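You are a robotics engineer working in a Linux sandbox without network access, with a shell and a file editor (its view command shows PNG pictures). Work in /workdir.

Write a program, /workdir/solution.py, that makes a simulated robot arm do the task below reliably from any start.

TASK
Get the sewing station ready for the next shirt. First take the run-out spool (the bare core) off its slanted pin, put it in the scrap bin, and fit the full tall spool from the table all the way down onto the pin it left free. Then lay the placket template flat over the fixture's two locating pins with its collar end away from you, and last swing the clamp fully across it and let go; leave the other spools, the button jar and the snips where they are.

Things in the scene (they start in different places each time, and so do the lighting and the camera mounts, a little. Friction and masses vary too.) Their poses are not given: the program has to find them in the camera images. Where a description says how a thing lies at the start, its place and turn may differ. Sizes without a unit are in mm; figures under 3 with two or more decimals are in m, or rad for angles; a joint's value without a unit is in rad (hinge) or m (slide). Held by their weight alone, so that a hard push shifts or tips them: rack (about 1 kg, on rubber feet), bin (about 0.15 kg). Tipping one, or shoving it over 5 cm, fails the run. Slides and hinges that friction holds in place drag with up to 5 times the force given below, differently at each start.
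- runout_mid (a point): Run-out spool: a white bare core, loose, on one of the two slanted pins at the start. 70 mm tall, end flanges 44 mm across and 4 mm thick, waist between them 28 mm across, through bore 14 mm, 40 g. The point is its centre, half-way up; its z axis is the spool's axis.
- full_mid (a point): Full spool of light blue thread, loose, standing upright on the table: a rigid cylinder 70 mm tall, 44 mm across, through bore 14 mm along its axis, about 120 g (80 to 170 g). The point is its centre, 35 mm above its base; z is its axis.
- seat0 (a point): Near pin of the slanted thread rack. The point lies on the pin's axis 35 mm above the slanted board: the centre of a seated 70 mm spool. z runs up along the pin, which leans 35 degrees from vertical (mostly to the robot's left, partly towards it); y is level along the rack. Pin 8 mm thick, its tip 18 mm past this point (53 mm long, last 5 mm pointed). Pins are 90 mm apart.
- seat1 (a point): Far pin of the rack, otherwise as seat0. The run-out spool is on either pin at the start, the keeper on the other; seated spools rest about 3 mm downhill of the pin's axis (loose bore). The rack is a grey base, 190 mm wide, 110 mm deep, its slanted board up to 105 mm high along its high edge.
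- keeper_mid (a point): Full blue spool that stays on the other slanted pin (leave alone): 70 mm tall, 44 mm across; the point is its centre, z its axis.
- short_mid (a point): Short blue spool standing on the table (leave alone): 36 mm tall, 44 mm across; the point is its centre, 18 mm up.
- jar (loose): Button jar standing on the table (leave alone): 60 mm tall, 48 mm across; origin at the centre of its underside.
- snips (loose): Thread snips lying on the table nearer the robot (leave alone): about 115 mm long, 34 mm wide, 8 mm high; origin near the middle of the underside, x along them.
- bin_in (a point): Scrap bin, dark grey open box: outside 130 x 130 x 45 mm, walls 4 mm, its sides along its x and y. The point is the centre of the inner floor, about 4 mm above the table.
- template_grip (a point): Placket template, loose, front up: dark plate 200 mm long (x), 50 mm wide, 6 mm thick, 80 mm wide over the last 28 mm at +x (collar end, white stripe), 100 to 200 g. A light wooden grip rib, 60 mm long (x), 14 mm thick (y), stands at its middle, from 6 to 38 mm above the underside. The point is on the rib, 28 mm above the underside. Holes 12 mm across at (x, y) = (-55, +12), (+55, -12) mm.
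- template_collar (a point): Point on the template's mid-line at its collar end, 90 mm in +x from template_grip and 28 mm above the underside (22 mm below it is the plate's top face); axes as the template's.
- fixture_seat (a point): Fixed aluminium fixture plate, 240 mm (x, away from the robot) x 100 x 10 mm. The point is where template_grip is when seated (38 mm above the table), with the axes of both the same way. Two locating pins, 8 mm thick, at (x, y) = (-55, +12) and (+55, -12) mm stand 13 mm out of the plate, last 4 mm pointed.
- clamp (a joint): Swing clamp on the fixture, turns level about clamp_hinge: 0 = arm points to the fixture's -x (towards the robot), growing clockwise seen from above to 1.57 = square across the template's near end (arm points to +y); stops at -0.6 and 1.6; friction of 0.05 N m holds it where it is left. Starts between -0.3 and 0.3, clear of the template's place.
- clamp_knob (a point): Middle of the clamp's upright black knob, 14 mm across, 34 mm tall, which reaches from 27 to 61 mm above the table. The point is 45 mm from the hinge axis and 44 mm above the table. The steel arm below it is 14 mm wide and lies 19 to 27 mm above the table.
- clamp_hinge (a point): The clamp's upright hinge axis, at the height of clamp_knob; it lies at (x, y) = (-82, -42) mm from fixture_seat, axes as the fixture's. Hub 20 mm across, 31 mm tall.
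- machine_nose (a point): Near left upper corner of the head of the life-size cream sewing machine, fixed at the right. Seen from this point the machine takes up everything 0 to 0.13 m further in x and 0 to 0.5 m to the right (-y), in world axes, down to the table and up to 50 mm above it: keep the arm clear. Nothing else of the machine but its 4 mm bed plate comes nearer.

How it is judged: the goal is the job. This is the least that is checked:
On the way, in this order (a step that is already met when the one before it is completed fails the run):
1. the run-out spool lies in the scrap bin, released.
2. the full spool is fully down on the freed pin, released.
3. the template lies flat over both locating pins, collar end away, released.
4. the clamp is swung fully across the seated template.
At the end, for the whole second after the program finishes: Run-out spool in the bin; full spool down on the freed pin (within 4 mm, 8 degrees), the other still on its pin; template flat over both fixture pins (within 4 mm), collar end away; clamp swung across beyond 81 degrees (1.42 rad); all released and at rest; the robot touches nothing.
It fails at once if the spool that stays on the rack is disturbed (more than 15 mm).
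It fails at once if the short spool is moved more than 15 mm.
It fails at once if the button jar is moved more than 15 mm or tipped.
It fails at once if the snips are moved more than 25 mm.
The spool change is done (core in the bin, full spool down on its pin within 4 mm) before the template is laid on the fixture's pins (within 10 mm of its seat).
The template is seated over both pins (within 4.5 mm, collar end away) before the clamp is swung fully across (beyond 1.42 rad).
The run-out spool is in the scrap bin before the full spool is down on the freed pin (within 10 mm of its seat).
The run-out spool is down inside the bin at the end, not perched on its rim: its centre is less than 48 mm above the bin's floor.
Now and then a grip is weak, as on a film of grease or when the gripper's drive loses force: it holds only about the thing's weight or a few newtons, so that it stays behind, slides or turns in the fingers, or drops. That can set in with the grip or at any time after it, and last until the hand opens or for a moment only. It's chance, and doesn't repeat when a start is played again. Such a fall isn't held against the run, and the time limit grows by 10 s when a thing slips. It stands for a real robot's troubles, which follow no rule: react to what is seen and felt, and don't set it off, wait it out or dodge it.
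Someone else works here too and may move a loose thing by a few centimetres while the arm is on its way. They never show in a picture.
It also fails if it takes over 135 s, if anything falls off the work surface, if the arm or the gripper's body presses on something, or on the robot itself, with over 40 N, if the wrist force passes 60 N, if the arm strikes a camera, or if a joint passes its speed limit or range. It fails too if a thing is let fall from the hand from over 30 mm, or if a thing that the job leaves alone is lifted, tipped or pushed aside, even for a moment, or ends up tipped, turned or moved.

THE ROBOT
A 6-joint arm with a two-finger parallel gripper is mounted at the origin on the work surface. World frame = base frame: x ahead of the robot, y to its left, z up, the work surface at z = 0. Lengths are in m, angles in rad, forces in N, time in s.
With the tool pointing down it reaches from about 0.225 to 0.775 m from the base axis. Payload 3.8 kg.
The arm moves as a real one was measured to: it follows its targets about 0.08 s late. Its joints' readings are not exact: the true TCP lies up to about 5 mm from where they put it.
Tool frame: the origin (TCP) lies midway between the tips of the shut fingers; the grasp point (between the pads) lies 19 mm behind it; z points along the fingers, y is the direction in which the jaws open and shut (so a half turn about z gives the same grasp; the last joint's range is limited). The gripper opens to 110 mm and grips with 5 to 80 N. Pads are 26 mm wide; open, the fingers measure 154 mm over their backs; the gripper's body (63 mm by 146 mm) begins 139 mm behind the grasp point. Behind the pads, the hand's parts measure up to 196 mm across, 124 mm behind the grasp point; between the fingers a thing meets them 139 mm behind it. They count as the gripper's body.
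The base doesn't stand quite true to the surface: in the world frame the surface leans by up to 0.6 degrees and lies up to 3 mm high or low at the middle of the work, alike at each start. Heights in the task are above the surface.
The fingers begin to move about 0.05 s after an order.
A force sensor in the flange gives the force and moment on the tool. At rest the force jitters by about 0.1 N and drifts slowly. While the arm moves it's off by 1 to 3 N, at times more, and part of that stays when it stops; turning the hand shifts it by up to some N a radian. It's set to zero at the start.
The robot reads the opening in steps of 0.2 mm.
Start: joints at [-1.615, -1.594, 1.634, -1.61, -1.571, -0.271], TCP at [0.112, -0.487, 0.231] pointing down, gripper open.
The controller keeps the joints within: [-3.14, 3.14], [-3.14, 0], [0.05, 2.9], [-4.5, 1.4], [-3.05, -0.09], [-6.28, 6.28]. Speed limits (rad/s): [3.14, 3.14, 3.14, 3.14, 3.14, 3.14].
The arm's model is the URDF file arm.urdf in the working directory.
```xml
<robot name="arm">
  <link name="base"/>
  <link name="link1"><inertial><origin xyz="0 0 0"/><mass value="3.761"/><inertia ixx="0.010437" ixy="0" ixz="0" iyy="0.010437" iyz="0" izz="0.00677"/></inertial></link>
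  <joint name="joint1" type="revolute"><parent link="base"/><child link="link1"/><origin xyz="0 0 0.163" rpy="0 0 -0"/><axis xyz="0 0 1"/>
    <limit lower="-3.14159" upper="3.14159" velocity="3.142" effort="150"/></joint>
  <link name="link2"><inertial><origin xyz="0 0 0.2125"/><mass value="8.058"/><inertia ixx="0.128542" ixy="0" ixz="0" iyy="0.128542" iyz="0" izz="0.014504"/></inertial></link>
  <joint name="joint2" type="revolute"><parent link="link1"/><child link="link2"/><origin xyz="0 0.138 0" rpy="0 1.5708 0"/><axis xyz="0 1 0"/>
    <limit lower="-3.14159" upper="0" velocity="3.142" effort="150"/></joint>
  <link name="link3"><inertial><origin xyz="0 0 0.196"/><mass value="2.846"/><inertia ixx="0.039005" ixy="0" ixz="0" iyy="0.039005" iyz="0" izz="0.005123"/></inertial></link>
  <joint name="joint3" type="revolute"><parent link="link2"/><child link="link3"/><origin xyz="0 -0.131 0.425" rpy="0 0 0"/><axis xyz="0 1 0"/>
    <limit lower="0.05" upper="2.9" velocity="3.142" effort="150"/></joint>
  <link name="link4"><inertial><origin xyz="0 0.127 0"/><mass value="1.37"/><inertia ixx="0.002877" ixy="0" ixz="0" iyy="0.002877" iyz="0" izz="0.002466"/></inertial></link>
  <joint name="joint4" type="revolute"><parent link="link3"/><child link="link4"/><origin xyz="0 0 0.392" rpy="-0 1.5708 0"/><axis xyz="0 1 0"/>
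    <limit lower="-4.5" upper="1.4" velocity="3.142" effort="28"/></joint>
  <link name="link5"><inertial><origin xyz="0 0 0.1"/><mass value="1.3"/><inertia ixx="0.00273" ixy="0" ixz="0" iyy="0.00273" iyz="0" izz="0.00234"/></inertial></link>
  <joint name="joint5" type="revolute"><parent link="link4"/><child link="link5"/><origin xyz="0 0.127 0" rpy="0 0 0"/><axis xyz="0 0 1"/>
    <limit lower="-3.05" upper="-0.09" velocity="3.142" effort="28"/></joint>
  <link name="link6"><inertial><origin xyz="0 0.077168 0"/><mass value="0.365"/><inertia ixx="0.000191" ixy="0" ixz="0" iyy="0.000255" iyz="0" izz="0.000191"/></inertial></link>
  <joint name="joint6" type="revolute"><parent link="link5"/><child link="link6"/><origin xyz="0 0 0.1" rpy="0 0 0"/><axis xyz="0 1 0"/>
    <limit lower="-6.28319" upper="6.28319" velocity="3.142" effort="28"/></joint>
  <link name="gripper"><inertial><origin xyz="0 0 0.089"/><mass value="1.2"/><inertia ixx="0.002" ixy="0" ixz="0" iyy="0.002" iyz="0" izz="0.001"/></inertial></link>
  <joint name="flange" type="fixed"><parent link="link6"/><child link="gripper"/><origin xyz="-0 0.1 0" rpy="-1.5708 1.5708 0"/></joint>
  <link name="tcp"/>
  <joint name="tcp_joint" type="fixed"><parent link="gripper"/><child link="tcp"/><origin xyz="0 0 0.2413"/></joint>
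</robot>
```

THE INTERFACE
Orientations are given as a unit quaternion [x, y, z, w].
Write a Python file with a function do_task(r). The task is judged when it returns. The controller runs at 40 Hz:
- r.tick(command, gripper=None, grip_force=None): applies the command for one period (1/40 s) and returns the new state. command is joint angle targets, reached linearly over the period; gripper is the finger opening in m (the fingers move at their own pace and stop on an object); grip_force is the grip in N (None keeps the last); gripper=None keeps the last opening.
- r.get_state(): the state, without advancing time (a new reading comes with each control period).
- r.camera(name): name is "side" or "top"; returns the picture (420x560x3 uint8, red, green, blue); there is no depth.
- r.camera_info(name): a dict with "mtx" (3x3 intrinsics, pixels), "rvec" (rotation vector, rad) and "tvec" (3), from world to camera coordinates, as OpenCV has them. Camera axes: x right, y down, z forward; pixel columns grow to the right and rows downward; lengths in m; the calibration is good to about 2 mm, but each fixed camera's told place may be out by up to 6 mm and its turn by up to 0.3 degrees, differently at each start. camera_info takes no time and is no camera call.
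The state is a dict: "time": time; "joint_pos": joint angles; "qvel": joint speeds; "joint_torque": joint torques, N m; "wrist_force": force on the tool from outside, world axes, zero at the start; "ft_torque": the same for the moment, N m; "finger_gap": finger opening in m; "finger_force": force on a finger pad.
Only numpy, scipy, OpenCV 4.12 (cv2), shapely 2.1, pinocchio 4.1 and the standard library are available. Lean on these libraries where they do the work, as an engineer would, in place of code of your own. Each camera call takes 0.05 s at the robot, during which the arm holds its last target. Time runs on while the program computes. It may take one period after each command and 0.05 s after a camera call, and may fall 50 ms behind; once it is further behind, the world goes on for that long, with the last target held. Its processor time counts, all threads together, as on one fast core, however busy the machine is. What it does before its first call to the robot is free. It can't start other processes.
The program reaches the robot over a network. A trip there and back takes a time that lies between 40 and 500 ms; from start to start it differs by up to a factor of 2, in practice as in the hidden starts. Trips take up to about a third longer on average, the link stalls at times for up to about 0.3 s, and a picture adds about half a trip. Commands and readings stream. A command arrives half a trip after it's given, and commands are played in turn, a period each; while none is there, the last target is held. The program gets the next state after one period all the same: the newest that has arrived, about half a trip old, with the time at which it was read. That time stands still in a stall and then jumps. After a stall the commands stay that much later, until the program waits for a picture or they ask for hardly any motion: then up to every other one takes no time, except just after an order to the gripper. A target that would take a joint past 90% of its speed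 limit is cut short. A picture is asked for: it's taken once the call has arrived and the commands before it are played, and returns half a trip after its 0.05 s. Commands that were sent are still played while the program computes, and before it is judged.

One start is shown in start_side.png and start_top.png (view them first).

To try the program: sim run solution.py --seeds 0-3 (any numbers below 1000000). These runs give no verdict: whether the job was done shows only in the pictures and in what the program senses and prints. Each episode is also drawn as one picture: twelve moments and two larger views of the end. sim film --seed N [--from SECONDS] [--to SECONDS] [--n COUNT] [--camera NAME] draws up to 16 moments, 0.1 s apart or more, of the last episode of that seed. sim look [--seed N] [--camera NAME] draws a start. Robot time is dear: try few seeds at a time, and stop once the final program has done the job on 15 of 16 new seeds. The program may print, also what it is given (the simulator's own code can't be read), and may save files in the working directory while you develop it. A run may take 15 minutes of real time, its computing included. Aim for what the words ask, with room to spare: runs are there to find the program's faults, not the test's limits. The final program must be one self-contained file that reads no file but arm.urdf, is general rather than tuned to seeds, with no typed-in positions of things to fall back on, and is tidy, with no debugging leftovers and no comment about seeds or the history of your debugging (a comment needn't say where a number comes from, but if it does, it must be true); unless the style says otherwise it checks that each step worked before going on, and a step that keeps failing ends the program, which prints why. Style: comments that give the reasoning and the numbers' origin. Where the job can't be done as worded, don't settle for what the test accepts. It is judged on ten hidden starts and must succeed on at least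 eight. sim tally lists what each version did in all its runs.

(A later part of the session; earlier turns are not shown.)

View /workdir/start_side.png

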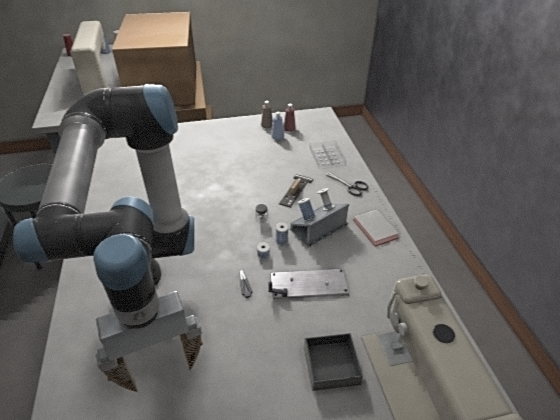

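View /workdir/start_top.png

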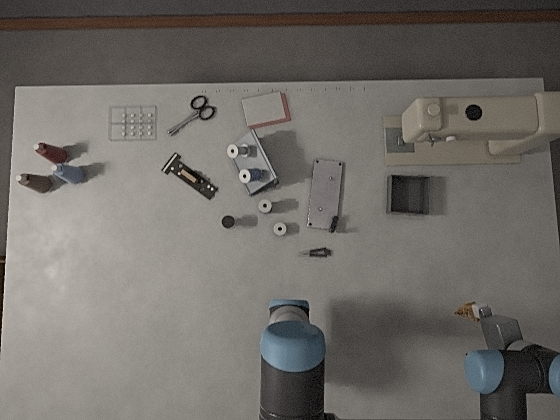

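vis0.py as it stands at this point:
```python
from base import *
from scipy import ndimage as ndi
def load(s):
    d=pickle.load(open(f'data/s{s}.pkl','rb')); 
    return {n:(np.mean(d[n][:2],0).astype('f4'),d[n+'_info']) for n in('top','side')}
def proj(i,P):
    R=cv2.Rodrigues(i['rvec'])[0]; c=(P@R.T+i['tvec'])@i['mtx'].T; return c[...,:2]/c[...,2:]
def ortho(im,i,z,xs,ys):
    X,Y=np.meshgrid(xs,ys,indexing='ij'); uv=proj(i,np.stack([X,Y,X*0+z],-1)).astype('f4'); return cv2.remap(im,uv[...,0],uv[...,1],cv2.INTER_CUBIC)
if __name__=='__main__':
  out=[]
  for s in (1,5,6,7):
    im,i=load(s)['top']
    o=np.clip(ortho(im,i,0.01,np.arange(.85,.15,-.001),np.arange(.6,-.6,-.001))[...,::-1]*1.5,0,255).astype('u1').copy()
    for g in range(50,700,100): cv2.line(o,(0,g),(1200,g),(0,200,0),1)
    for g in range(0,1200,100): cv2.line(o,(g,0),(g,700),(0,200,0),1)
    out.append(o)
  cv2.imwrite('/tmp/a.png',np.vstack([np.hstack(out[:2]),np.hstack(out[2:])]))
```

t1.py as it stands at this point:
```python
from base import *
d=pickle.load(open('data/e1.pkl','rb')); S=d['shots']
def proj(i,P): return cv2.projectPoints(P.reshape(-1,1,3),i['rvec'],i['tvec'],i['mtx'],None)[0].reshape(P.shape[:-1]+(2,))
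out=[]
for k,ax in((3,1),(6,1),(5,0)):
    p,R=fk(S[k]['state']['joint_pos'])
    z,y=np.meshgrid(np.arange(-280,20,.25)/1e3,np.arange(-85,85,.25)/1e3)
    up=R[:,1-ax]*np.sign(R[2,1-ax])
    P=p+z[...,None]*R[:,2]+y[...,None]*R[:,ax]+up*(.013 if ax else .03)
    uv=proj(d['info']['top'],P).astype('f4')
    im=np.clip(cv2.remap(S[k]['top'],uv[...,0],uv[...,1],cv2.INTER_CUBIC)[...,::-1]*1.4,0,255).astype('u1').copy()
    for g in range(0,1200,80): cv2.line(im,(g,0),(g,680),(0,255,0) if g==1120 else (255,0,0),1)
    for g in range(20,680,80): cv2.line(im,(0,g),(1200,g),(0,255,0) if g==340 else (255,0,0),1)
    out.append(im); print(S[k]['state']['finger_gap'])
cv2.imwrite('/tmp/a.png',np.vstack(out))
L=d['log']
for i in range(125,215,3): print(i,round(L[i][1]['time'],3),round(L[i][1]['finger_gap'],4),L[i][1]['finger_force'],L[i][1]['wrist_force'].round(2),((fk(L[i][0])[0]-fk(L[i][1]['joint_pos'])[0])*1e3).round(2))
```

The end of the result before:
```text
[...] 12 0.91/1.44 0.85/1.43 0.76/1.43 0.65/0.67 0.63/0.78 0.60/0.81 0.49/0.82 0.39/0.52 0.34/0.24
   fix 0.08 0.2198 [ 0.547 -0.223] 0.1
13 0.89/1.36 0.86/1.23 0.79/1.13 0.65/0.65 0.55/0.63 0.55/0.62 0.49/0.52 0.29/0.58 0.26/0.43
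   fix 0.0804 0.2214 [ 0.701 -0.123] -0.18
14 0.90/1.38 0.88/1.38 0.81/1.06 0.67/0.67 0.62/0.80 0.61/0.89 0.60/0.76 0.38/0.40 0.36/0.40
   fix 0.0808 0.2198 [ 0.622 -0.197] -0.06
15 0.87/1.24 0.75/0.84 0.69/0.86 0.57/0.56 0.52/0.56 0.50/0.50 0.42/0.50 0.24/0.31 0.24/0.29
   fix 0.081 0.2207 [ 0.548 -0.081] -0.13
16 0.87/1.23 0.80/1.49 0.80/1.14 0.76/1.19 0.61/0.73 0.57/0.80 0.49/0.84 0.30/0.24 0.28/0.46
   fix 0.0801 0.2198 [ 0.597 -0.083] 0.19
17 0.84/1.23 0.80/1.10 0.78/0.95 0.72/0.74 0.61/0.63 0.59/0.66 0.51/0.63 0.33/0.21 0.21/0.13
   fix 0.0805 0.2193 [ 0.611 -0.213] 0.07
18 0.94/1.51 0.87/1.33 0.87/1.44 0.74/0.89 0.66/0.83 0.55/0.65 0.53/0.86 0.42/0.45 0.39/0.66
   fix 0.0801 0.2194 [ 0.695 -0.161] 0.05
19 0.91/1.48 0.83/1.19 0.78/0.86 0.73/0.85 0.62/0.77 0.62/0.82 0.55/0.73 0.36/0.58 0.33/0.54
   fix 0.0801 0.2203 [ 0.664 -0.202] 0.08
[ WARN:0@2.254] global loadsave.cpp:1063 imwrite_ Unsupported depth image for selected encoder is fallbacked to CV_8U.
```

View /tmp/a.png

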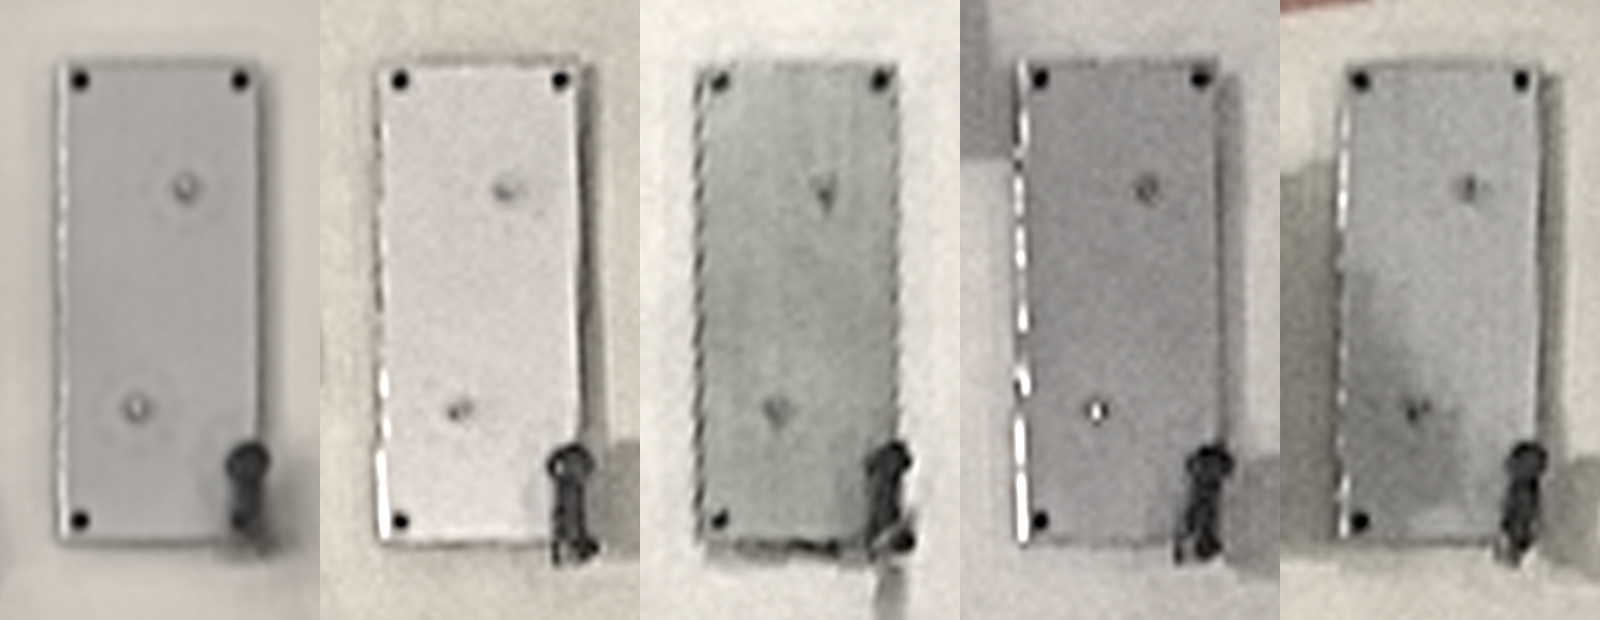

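```bash
cd /workdir; mkdir -p src; cat > src/a_head.py <<'E'
import itertools
from dataclasses import dataclass

import cv2
import numpy as np
import pinocchio as pin
from scipy import ndimage

MM = 1e-3
UP = np.array([0.0, 0.0, 1.0])


class Failed(Exception):
    """A step could not be done; the text says why."""


def unit(v):
    return np.asarray(v, float) / np.linalg.norm(v)


def level(angle):
    return np.array([np.cos(angle), np.sin(angle), 0.0])


def turn(axis, angle):
    return pin.exp3(np.asarray(axis, float) * angle)


def wrap(angle):
    return (angle + np.pi) % (2 * np.pi) - np.pi


def grid(*axes):
    return np.stack(np.meshgrid(*axes, indexing="ij"), -1).reshape(-1, len(axes))


def at_height(p, z):
    return np.array([p[0], p[1], z])


@dataclass
class Flat:
    """Pose of a thing that lies level: origin on the table, and its turn about the vertical."""
    p: np.ndarray
    yaw: float

    def point(self, x, y, z):
        """World position of a point given in mm in the thing's own frame."""
        return self.p + turn(UP, self.yaw) @ np.array([x, y, z]) * MM

E
cat > src/b_vis.py <<'E'

class View:
    """One camera picture (or the mean of several) with its calibration."""

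    def __init__(self, image, info):
        self.rgb = np.asarray(image, np.float32)
        self.grey = self.rgb.mean(2)
        self.K = np.asarray(info["mtx"], float)
        self.R = cv2.Rodrigues(np.asarray(info["rvec"], float))[0]
        self.origin = -self.R.T @ np.ravel(info["tvec"])
        self.smooth = cv2.GaussianBlur(self.grey, (0, 0), 0.7)
        rgb = cv2.GaussianBlur(self.rgb, (0, 0), 0.8)
        self.blue = (rgb[..., 2] - rgb[..., 0]) / (rgb.mean(2) + 20)
        log = np.log(self.grey + 10)
        self.spot = cv2.GaussianBlur(log, (0, 0), 2.5) - cv2.GaussianBlur(log, (0, 0), 0.9)

    def project(self, points):
        c = (points - self.origin) @ (self.K @ self.R).T
        return c[..., :2] / c[..., 2:]

    def lift(self, uv, z):
        uv = np.asarray(uv, float)
        ray = np.concatenate([uv, np.ones_like(uv[..., :1])], -1) @ np.linalg.inv(self.K @ self.R).T
        return self.origin + ray * (z - self.origin[2]) / ray[..., 2:]

    @staticmethod
    def pick(channel, uv):
        maps = np.asarray(uv, np.float32)
        flat = maps.reshape(-1, maps.shape[-2] if maps.ndim > 1 else 1, 2)
        return cv2.remap(channel, flat, None, cv2.INTER_LINEAR, borderMode=cv2.BORDER_REPLICATE).reshape(maps.shape[:-1])

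    def sample(self, channel, points):
        return self.pick(channel, self.project(points))

    def dots(self):
        peak = (self.spot == cv2.dilate(self.spot, np.ones((5, 5)))) & (self.spot > 0.15)
        v, u = np.nonzero(peak[1:-1, 1:-1])
        v, u, s = v + 1, u + 1, self.spot
        du = (s[v, u - 1] - s[v, u + 1]) / (2 * (s[v, u - 1] - 2 * s[v, u] + s[v, u + 1]) - 1e-9)
        dv = (s[v - 1, u] - s[v + 1, u]) / (2 * (s[v - 1, u] - 2 * s[v, u] + s[v + 1, u]) - 1e-9)
        uv = np.c_[u + du, v + dv]
        a = np.arange(16) * np.pi / 8
        ring = self.pick(self.grey, uv[:, None] + 4.3 * np.c_[np.cos(a), np.sin(a)])
        contrast = (np.sort(ring, 1)[:, 1] - self.pick(self.smooth, uv)) / (ring.mean(1) + 1)
        keep = within_reach(self.lift(uv, 0.0)) & (contrast > 0.1)
        return uv[keep], contrast[keep]


def within_reach(p):
    distance = np.hypot(p[..., 0], p[..., 1])
    return (p[..., 0] > 0.12) & (distance > 0.2) & (distance < 0.9)


class Pattern:
    def __init__(self, points, values):
        self.points = np.asarray(points, float) * MM
        self.values = np.asarray(values, np.float32)

    def score(self, view, poses, z, stride=1):
        pts, want = self.points[::stride], self.values[::stride]
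        c, s = np.cos(poses[:, 2:]), np.sin(poses[:, 2:])
        world = np.stack([poses[:, :1] + c * pts[:, 0] - s * pts[:, 1],
                          poses[:, 1:2] + s * pts[:, 0] + c * pts[:, 1],
                          np.broadcast_to(z + pts[:, 2], (len(poses), len(pts)))], -1)
        seen = view.sample(view.smooth, world)
        seen -= seen.mean(1, keepdims=True)
        return seen @ unit(want - want.mean()) / np.sqrt((seen ** 2).sum(1) + 25 * len(pts))

    def fit(self, view, starts, z=0.0, step=(4 * MM, 4 * MM, 0.08), keep=3):
        coarse = self.score(view, starts, z, stride=max(1, len(self.points) // 200) | 1)
        best = (-1.0, None)
        for pose in starts[np.argsort(-coarse)[:keep]]:
            moves = grid(*[(0, -s, s) if s else (0,) for s in step])
            for _ in range(14):
                scores = self.score(view, pose + moves, z)
                k = scores.argmax()
                pose = pose + moves[k]
                if k == 0:
                    moves = moves / 2
                    if np.abs(moves).max() < np.max(step) / 20:
                        break
            if scores[k] > best[0]:
                best = (float(scores[k]), pose)
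        score, (x, y, yaw) = best
        return Flat(np.array([x, y, z]), wrap(yaw)), score


def template_pattern():
    x, y = grid(np.arange(-108.5, 110, 3), np.arange(-49.5, 50, 3)).T

    def plate(m):
        return (abs(x) < 100 + m) & ((abs(y) < 25 + m) | ((x > 72 - m) & (abs(y) < 40 + m)))

    value = np.where(plate(0), 0.0, 1.0)
    value[plate(0) & (abs(x - 90) < 4)] = 1.3
    use = plate(9) & ~((abs(x) < 44) & (abs(y) < 20))
    rib = grid(np.arange(-27, 28, 3), (-3, 0, 3), (38,))
    return Pattern(np.r_[np.c_[x, y, 0 * x + 6][use], rib], np.r_[value[use], np.ones(len(rib))])


def bin_pattern():
    x, y = grid(np.arange(-78, 79, 4), np.arange(-78, 79, 4)).T
    edge = np.maximum(abs(x), abs(y))
    use = (edge > 48) | ((x % 8 == 2) & (y % 8 == 2))
    return Pattern(np.c_[x, y, 0 * x + 35][use], (edge > 66)[use])


def jar_pattern():
    x, y = grid(np.arange(-30, 31, 2.5), np.arange(-30, 31, 2.5)).T
    r = np.hypot(x, y)
    return Pattern(np.c_[x, y, 0 * x + 60][r < 30], (r > 21)[r < 30])


TEMPLATE, BIN, JAR = template_pattern(), bin_pattern(), jar_pattern()
E
cat > p2.py <<'E'
exec(open('src/a_head.py').read()+open('src/b_vis.py').read())
import time
from vis0 import load
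acc=[];ims=[]
for s in range(20):
    d=load(s); t0=time.process_time(); v=View(*d['top']); sd=View(*d['side'])
    def blobs(mask):
        n,l,st,c=cv2.connectedComponentsWithStats(mask.astype('u1')); return c[1:],st[1:,4]
    c,a=blobs(v.blue<-.2); P=v.lift(c,.038); P=P[within_reach(P)&(a>15)&(a<200)]
    st=np.concatenate([grid(p[0]+np.array([-.006,0,.006]),p[1]+np.array([-.006,0,.006]),np.arange(0,6.28,.14)) for p in P])
    T,sc=TEMPLATE.fit(v,st); t1=time.process_time()
    print(s,len(P),T.p.round(3),round(T.yaw,2),round(sc,2),round(t1-t0,3))
    X,Y=np.meshgrid(np.arange(130,-130,-.5),np.arange(80,-80,-.5),indexing='ij'); W=T.p+np.dstack([X,Y,X*0+6])*MM@turn(UP,T.yaw).T
    acc.append(cv2.remap(v.rgb,v.project(W).astype('f4'),None,cv2.INTER_CUBIC))
    uv,c=v.dots(); o=np.argsort(-c)[:4]
    P=v.lift(uv[o],.124)
    for i,j in itertools.combinations(range(4),2):
        dd=P[i]-P[j]; dd*=np.sign(dd[0])
        if abs(np.linalg.norm(dd)-.09)<.006: print('    pair',np.linalg.norm(dd).round(4),np.degrees(np.arctan2(dd[1],dd[0])).round(1),((P[i]+P[j])/2).round(3))
cv2.imwrite('/tmp/a.png',np.clip(np.hstack([np.mean(acc,0)]+acc[:4])[...,::-1]*1.6,0,255).astype('u1'))
E
python p2.py
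```

View /tmp/a.png

```text
Traceback (most recent call last):
  File "/workdir/p2.py", line 10, in <module>
    st=np.concatenate([grid(p[0]+np.array([-.006,0,.006]),p[1]+np.array([-.006,0,.006]),np.arange(0,6.28,.14)) for p in P])
ValueError: need at least one array to concatenate
```

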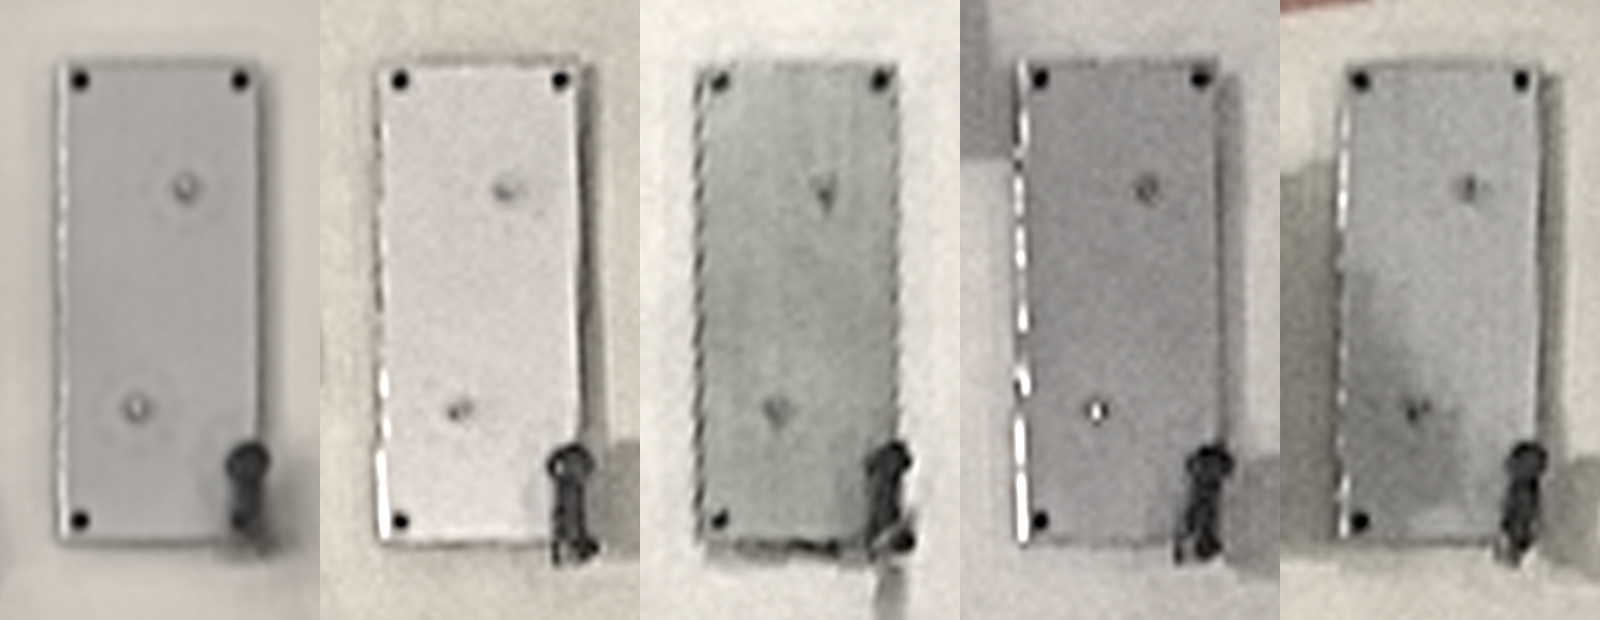

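```bash
cd /workdir; python - <<'E'
s=open('src/b_vis.py').read()
s=s.replace("""(rgb.mean(2) + 20)
""","""(rgb.mean(2) + 20)
        self.blue -= np.median(self.sample(self.blue, grid(np.arange(0.25, 0.75, 0.02), np.arange(-0.4, 0.5, 0.03), (0.0,))))
""")
open('src/b_vis.py','w').write(s)
E
cat > /tmp/x.py <<'E'
exec(open('src/a_head.py').read()+open('src/b_vis.py').read())
from vis0 import load
cv2.imwrite('/tmp/b.png',np.vstack([np.hstack([np.clip(128+300*View(*load(s)[n]).blue,0,255).astype('u1') for s in (0,4,10)]) for n in('top','side')]))
E
PYTHONPATH=. python /tmp/x.py
```

View /tmp/b.png

```text
Traceback (most recent call last):
  File "/tmp/x.py", line 1, in <module>
    exec(open('src/a_head.py').read()+open('src/b_vis.py').read())
    ~~~~^^^^^^^^^^^^^^^^^^^^^^^^^^^^^^^^^^^^^^^^^^^^^^^^^^^^^^^^^^
  File "<string>", line 4, in <module>
ModuleNotFoundError: No module named 'cv2'
```

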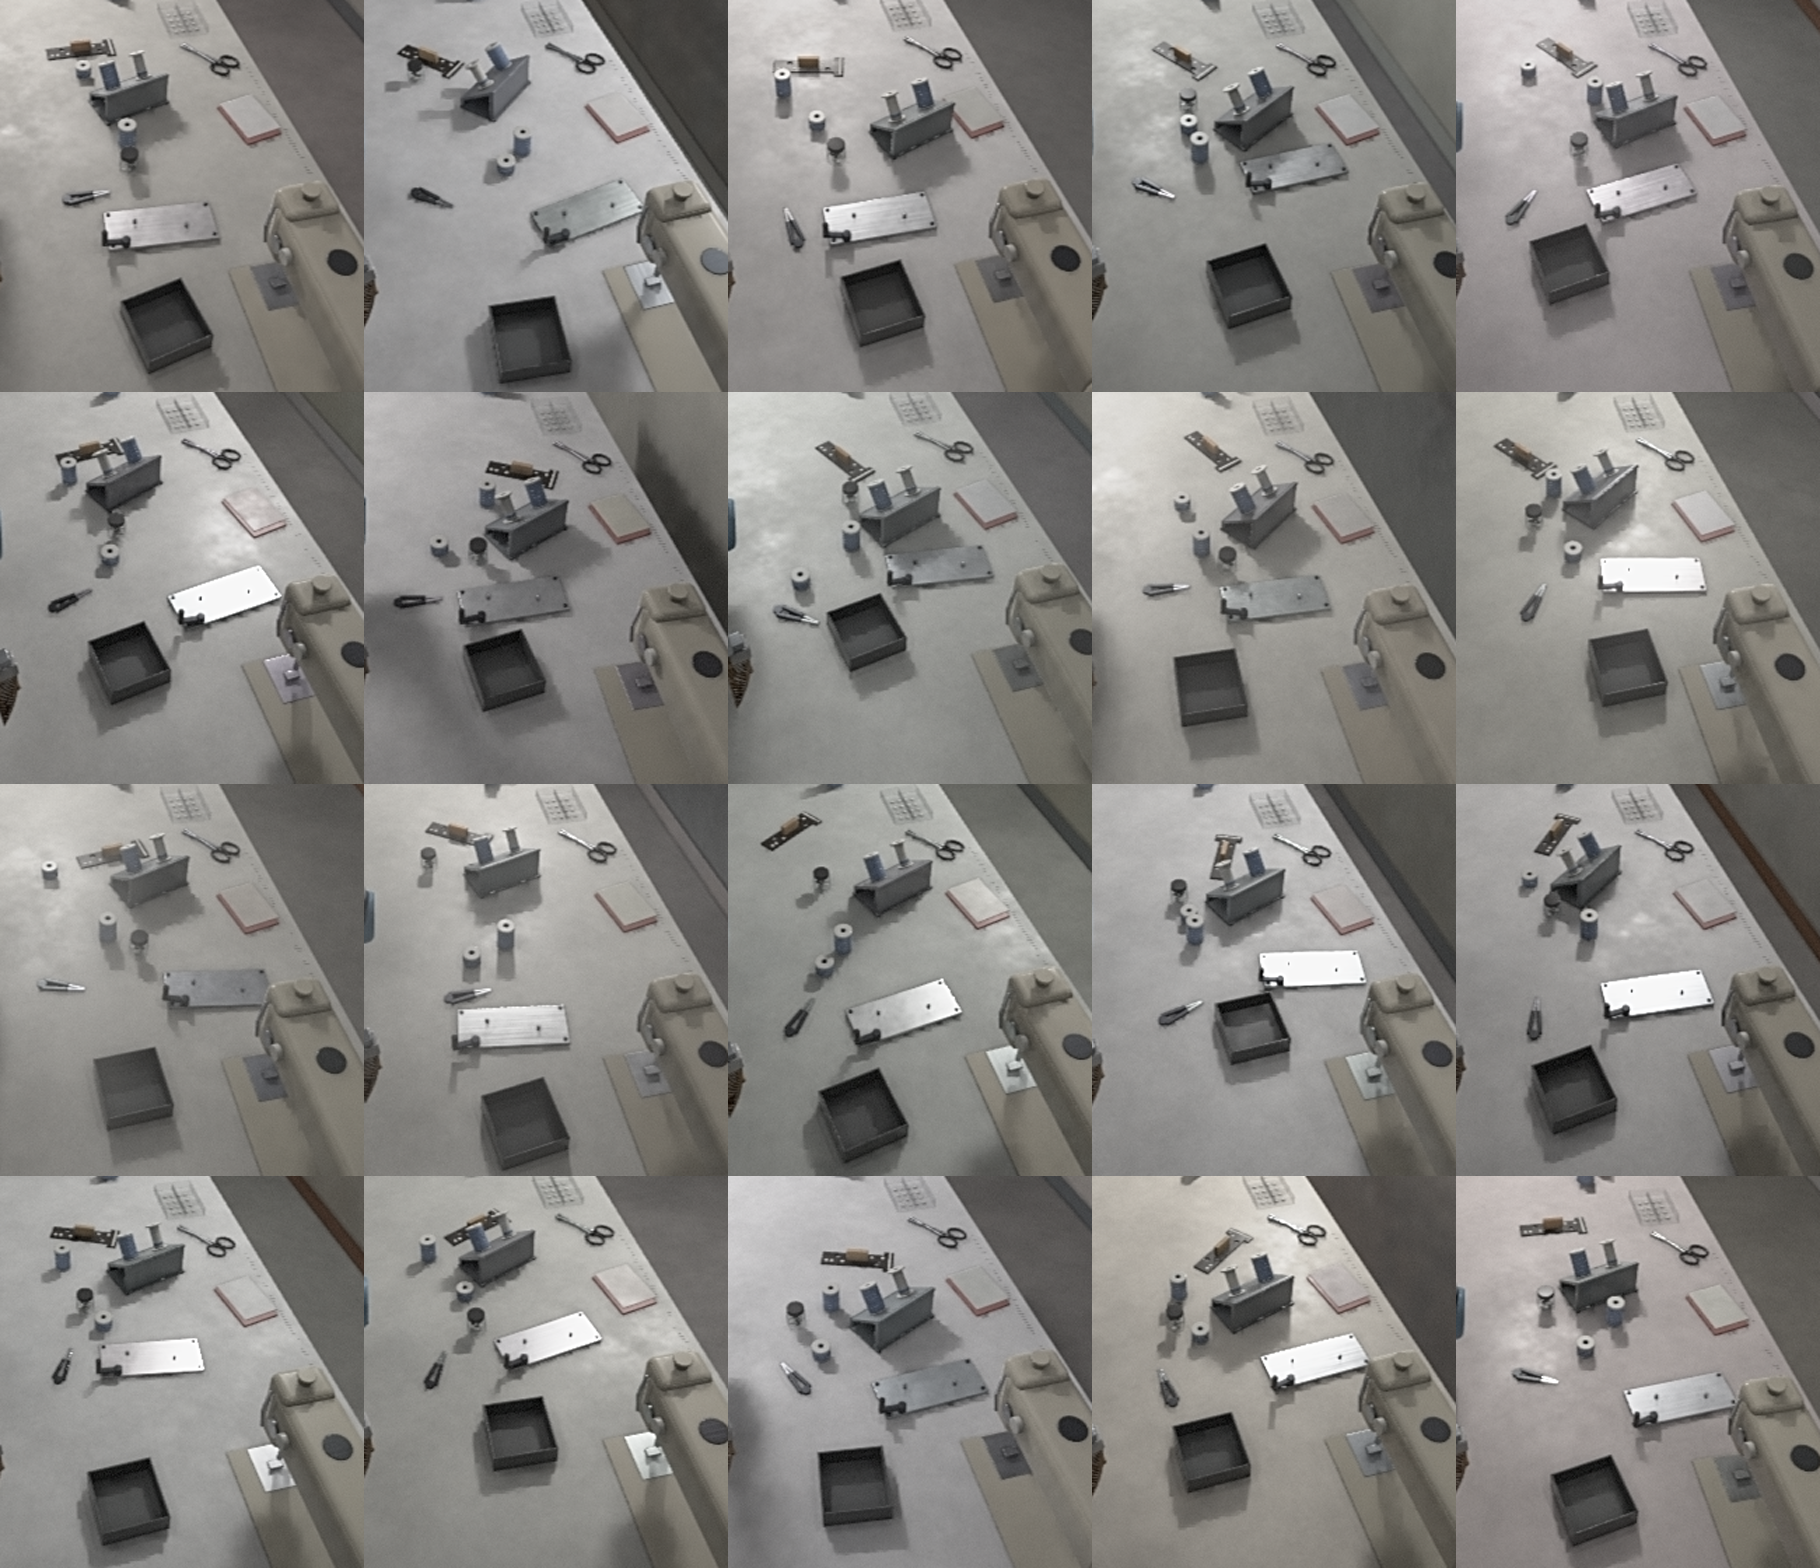

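```bash
cd /workdir; cp /tmp/x.py x.py; python x.py && python p2.py
```

View /tmp/b.png

```text
0 3 [0.468 0.433 0.   ] -0.02 0.74 0.086
    pair 0.0896 15.6 [0.545 0.229 0.124]
1 3 [0.404 0.429 0.   ] -0.8 0.8 0.073
    pair 0.09 42.6 [0.53  0.264 0.124]
2 3 [0.464 0.336 0.   ] -0.25 0.76 0.058
    pair 0.0904 18.2 [0.659 0.068 0.124]
3 3 [0.472 0.39  0.   ] -0.94 0.81 0.061
    pair 0.0954 -84.3 [0.435 0.053 0.124]
    pair 0.09 32.1 [0.583 0.133 0.124]
4 4 [0.494 0.391 0.   ] -1.0 0.81 0.061
    pair 0.0892 17.4 [0.616 0.124 0.124]
5 4 [0.482 0.415 0.   ] 0.08 0.82 0.066
    pair 0.0902 23.6 [0.525 0.281 0.124]
    pair 0.0921 -23.3 [0.441 0.281 0.124]
6 3 [0.629 0.272 0.   ] -0.47 0.81 0.06
    pair 0.0897 26.5 [0.57  0.086 0.124]
7 3 [0.519 0.327 0.   ] -1.12 0.83 0.061
    pair 0.0894 21.9 [0.591 0.098 0.124]
8 3 [0.561 0.405 0.   ] -1.12 0.83 0.062
    pair 0.09 38.2 [0.602 0.126 0.124]
9 4 [0.422 0.381 0.   ] -0.96 0.77 0.066
    pair 0.0896 37.4 [0.575 0.197 0.124]
10 3 [0.533 0.323 0.   ] 0.16 0.78 0.06
    pair 0.0897 19.4 [0.596 0.229 0.124]
11 4 [0.451 0.44  0.   ] -0.61 0.76 0.064
    pair 0.089 17.1 [0.531 0.28  0.124]
12 2 [0.427 0.499 0.   ] 0.6 0.82 0.057
    pair 0.0903 19.9 [0.632 0.204 0.124]
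13 2 [ 0.119 -0.593  0.   ] 1.61 0.25 0.068
    pair 0.0887 23.0 [0.594 0.191 0.124]
14 2 [ 0.117 -0.604  0.   ] 1.54 0.26 0.069
    pair 0.0959 -8.3 [0.451 0.227 0.124]
    pair 0.0892 40.6 [0.532 0.249 0.124]
15 2 [ 0.139 -0.611  0.   ] 1.24 0.21 0.071
    pair 0.0897 16.9 [0.603 0.268 0.124]
16 3 [0.515 0.388 0.   ] 0.46 0.8 0.065
    pair 0.0904 25.0 [0.525 0.267 0.124]
17 1 [0.805 0.037 0.   ] -1.36 0.36 0.066
    pair 0.0892 25.9 [0.57  0.044 0.124]
18 2 [ 0.125 -0.595  0.   ] 1.53 0.26 0.066
    pair 0.089 18.2 [0.594 0.096 0.124]
19 3 [0.474 0.476 0.   ] -0.0 0.73 0.06
    pair 0.0899 17.5 [0.543 0.23  0.124]
```

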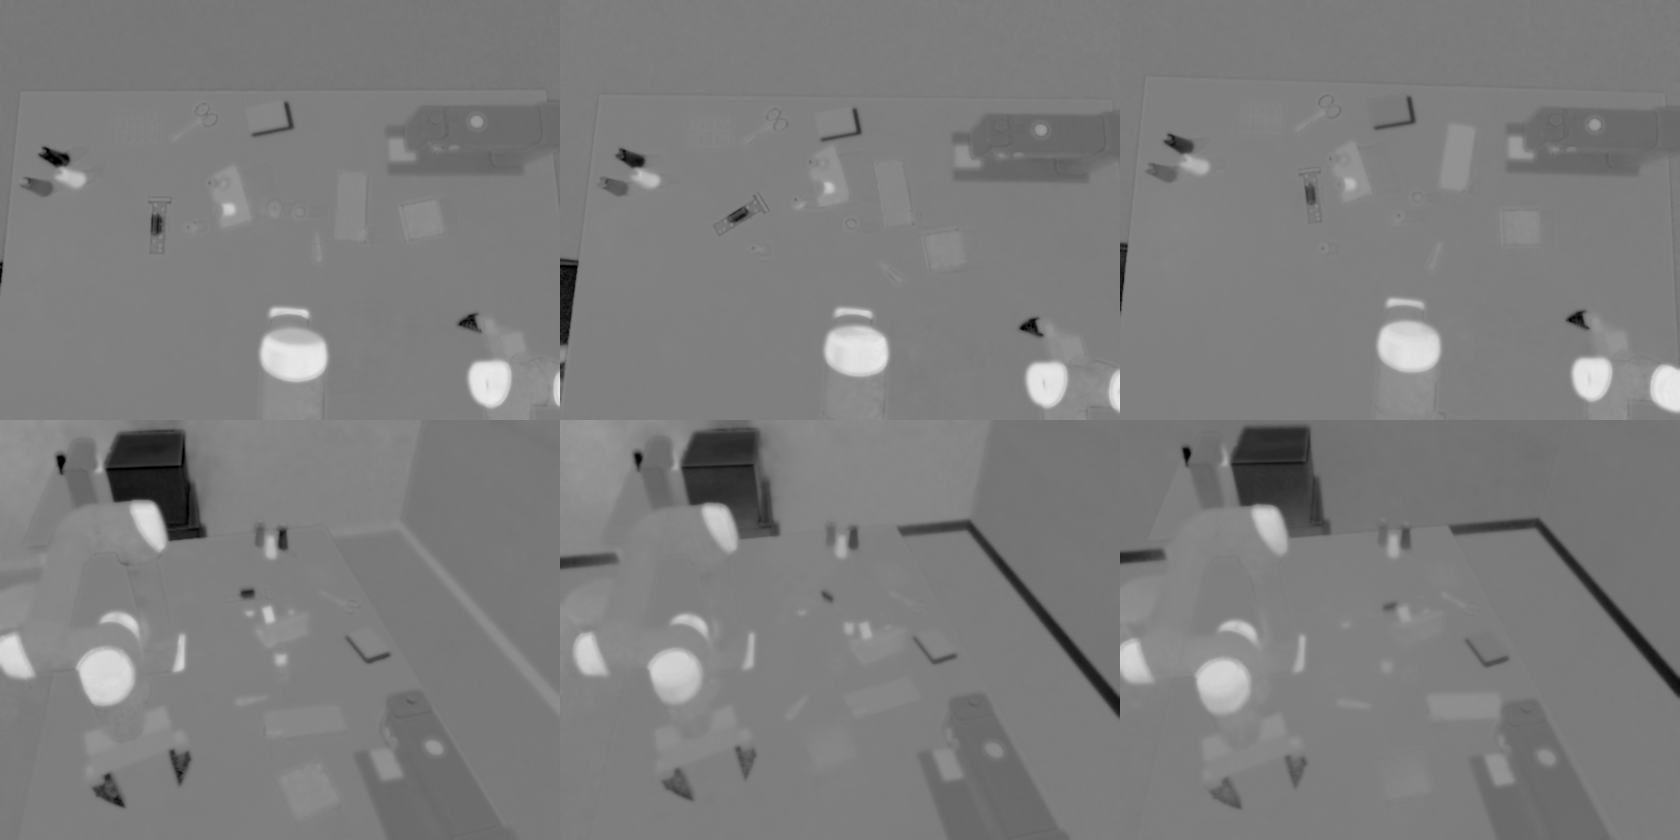

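```bash
cd /workdir; cat > src/c_find.py <<'E'

def peaks(view, strength, z, count):
    v, u = np.nonzero(strength == cv2.dilate(strength, np.ones((9, 9))))
    points = view.lift(np.c_[u, v], z)
    keep = within_reach(points)
    return points[keep][np.argsort(-strength[v, u][keep])[:count]]


def near(points, guess, radius):
    return points if guess is None else points[np.linalg.norm(points[:, :2] - guess[:2], axis=1) < radius]


def starts_around(points, yaws, spread):
    return np.concatenate([grid(p[0] + spread, p[1] + spread, yaws) for p in points])


def find_template(top, z=0.0):
    wood = cv2.GaussianBlur(-top.blue * top.smooth, (0, 0), 1.5)
    ribs = peaks(top, wood, z + 38 * MM, 8)
    found = (None, 0.0)
    for rib in ribs:
        yaws = np.arange(0, 2 * np.pi, 0.14)
        starts = np.concatenate([np.c_[rib[0] + d * np.cos(yaws), rib[1] + d * np.sin(yaws), yaws]
                                 for d in np.arange(-24, 25, 8) * MM])
        found = max(found, TEMPLATE.fit(top, starts, z, keep=2), key=lambda f: f[1])
        if found[1] > 0.65:
            break
    return found


def darkness(top, sigma):
    log = np.log(top.grey + 10)
    return cv2.blur(log, (int(8 * sigma) | 1,) * 2) - cv2.GaussianBlur(log, (0, 0), sigma)


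def find_bin(top):
    starts = starts_around(peaks(top, darkness(top, 11), 35 * MM, 4), np.arange(-0.7, 0.8, 0.2), np.array([-10, 0, 10]) * MM)
    return BIN.fit(top, starts, keep=2)


def find_jar(top):
    starts = starts_around(peaks(top, darkness(top, 3.5), 60 * MM, 30), (0.0,), np.array([-3, 0, 3]) * MM)
    return JAR.fit(top, starts, step=(2 * MM, 2 * MM, 0))


SCREWS = np.array([[110, 40], [110, -40], [-110, 40]]) * MM


def find_fixture(top):
    uv, contrast = top.dots()
    dots = top.lift(uv, 10 * MM)[:, :2]
    apart = np.linalg.norm(dots[:, None] - dots, axis=2)
    best = (0.0, None)
    for a, b in np.argwhere(abs(apart - 80 * MM) < 4 * MM):
        for c in np.flatnonzero((abs(apart[a] - 220 * MM) < 5 * MM) & (abs(apart[b] - 234 * MM) < 5 * MM)):
            seen = dots[[a, b, c]]
            h = (SCREWS - SCREWS.mean(0)).T @ (seen - seen.mean(0))
            yaw = np.arctan2(h[0, 1] - h[1, 0], h[0, 0] + h[1, 1])
            turned = SCREWS @ turn(UP, yaw)[:2, :2].T
            pose = Flat(at_height((seen - turned).mean(0), 0.0), yaw)
            hub, plate = top.sample(top.smooth, np.array([pose.point(-82, -42, 31), pose.point(85, 35, 10)]))
            score = contrast[[a, b, c]].sum() + 1 - hub / plate
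            if abs(seen - turned - pose.p[:2]).max() < 3 * MM and abs(yaw) < np.pi / 2 and score > best[0]:
                best = (score, pose)
    return best[1]


def knob_at(fixture, angle, z):
    return fixture.point(-82 - 45 * np.cos(angle), -42 + 45 * np.sin(angle), z)


def find_clamp(top, fixture):
    angles = np.arange(-0.6, 1.7, 0.02)
    body = grid(np.arange(16, 45, 4), (-4, 0, 4), (27,))
    knob = grid((41, 45, 49), (-4, 0, 4), (40, 50, 61))
    r, side, z = np.r_[body, knob].T
    c, s = np.cos(angles)[:, None], np.sin(angles)[:, None]
    local = np.stack([-82 - r * c + side * s, -42 + r * s + side * c, z + 0 * c], -1) * MM
    shade = top.sample(top.smooth, fixture.p + local @ turn(UP, fixture.yaw).T).mean(1)
    return angles[ndimage.gaussian_filter1d(shade, 2, mode="nearest").argmin()]


LEAN = np.radians(35)
RACK_TOP = 120 * MM


@dataclass
class Rack:
    free: np.ndarray
    kept: np.ndarray
    yaw: float

    @property
    def along(self):
        return level(self.yaw)

    @property
    def axis(self):
        return np.sin(LEAN) * level(self.yaw + np.pi / 2) + np.cos(LEAN) * UP

    @property
    def uphill(self):
        return np.cross(self.axis, self.along) * -1


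def find_bores(top):
    uv, contrast = top.dots()
    a = np.arange(12) * np.pi / 6
    inner = top.pick(top.grey, uv[:, None] + 1.6 * np.c_[np.cos(a), np.sin(a)]).mean(1)
    ring = top.pick(top.grey, uv[:, None] + 4.3 * np.c_[np.cos(a), np.sin(a)]).mean(1)
    return uv[(contrast > 0.42) & (inner < 0.55 * ring)]


def find_rack(top, bores):
    tops = top.lift(bores, RACK_TOP)
    best = (0.05, None, None)
    for i, j in itertools.permutations(range(len(tops)), 2):
        d = tops[i] - tops[j]
        if abs(np.linalg.norm(d) - 90 * MM) < 5 * MM:
            d *= np.sign(d[0])
            rack = Rack(tops[i], tops[j], np.arctan2(d[1], d[0]))
            flank = np.arange(20, 60, 5)[:, None] * MM * -rack.axis + 22 * MM * rack.uphill
            score = top.sample(top.blue, rack.kept + flank).mean() - top.sample(top.blue, rack.free + flank).mean()
            if score > best[0]:
                best = (score, rack, (i, j))
    return best[1:]


def tall_margin(top, side, a, b, anchors):
    shifts = grid(np.arange(-6, 6.1, 0.5), np.arange(-6, 6.1, 0.5))

    def response(points):
        return np.clip(side.pick(side.spot, side.project(points)[:, None] + shifts), 0, 0.5).sum(0)

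    common = 0.5 * response(anchors) - 0.008 * (shifts ** 2).sum(1)
    first, second = [(common + response(np.array([top.lift(tall, 70 * MM), top.lift(short, 36 * MM)]))).max()
                     for tall, short in ((a, b), (b, a))]
    return first - second
E
cat > p3.py <<'E'
exec(open('src/a_head.py').read()+open('src/b_vis.py').read()+open('src/c_find.py').read())
import time
from vis0 import load
ims=[];sd_=[];acc=[];acc2=[];acc3=[]
for s in range(20):
    d=load(s); t0=time.process_time(); v=View(*d['top']); sd=View(*d['side'])
    T,ts=find_template(v); B,bs=find_bin(v); J,js=find_jar(v); Fx=find_fixture(v); cl=find_clamp(v,Fx)
    bo=find_bores(v); nb=len(bo); scr=np.array([Fx.point(*(p/MM),10) for p in SCREWS])
    bo=bo[np.linalg.norm(v.lift(bo,.01)[:,None]-scr,axis=2).min(1)>.008]
    rk,ij=find_rack(v,bo); rest=np.delete(bo,ij,0)
    m=tall_margin(v,sd,rest[0],rest[1],scr)
    if m<0: rest=rest[::-1]
    full=v.lift(rest[0],.07); sh=v.lift(rest[1],.036)
    print(s,'T%.2f B%.2f J%.2f cl%.2f'%(ts,bs,js,cl),nb,len(bo),'m%.2f'%m,full.round(3),B.p.round(3),round(time.process_time()-t0,2),'near',[int(1e3*np.linalg.norm((full-o)[:2])) for o in (sh,J.p,rk.free,rk.kept)])
    for vw,L,crop in((v,ims,np.s_[100:290,120:470]),(sd,sd_,np.s_[140:420,190:450])):
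        im=cv2.resize(np.clip(vw.rgb[...,::-1]*1.3,0,255).astype('u1'),None,fx=2,fy=2,interpolation=cv2.INTER_CUBIC)
        def poly(P,c): cv2.polylines(im,[((vw.project(np.array(P))*2+.5)*16).astype('i4')],True,c,1,cv2.LINE_AA,4)
        def circ(p,r,c,R=np.eye(3)): poly([p+r*R@level(a) for a in np.arange(0,6.28,.4)],c)
        poly([T.point(x,y,6) for x,y in((-100,25),(72,25),(72,40),(100,40),(100,-40),(72,-40),(72,-25),(-100,-25))],(0,255,0))
        poly([B.point(x,y,45) for x,y in((65,65),(65,-65),(-65,-65),(-65,65))],(0,255,0))
        poly([Fx.point(x,y,10) for x,y in((120,50),(120,-50),(-120,-50),(-120,50))],(0,255,0))
        circ(knob_at(Fx,cl,61),.007,(0,0,255)); circ(J.p+.06*UP,.024,(0,255,255)); circ(full,.022,(0,0,255)); circ(sh,.022,(255,0,0))
        RR=np.c_[rk.along,rk.uphill,rk.axis]; circ(rk.free,.022,(0,0,255),RR); circ(rk.kept,.022,(255,0,0),RR)
        L.append(im[crop[0].start*2:crop[0].stop*2,crop[1].start*2:crop[1].stop*2])
    X,Y=np.meshgrid(np.arange(130,-130,-.5),np.arange(80,-80,-.5),indexing='ij'); W=T.p+np.dstack([X,Y,X*0+6])*MM@turn(UP,T.yaw).T
    acc.append(cv2.remap(v.rgb,v.project(W).astype('f4'),None,cv2.INTER_CUBIC))
    W=(rk.free+rk.kept)/2-.07*rk.axis+X[...,None]*MM*rk.along-Y[...,None]*MM*rk.uphill*1.3
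    acc2.append(cv2.remap(v.rgb,v.project(W).astype('f4'),None,cv2.INTER_CUBIC))
cv2.imwrite('/tmp/a.png',np.vstack([np.hstack(ims[i:i+3]) for i in range(0,18,3)]))
cv2.imwrite('/tmp/b.png',np.vstack([np.hstack(sd_[i:i+5]) for i in range(0,20,5)]))
cv2.imwrite('/tmp/c.png',np.clip(np.hstack([np.mean(acc,0),np.mean(acc2,0),acc2[0],acc2[7]])[...,::-1]*1.6,0,255).astype('u1'))
E
python p3.py
```

```text
Traceback (most recent call last):
  File "/workdir/p3.py", line 10, in <module>
    rk,ij=find_rack(v,bo); rest=np.delete(bo,ij,0)
                                ~~~~~~~~~^^^^^^^^^
IndexError: arrays used as indices must be of integer (or boolean) type
```

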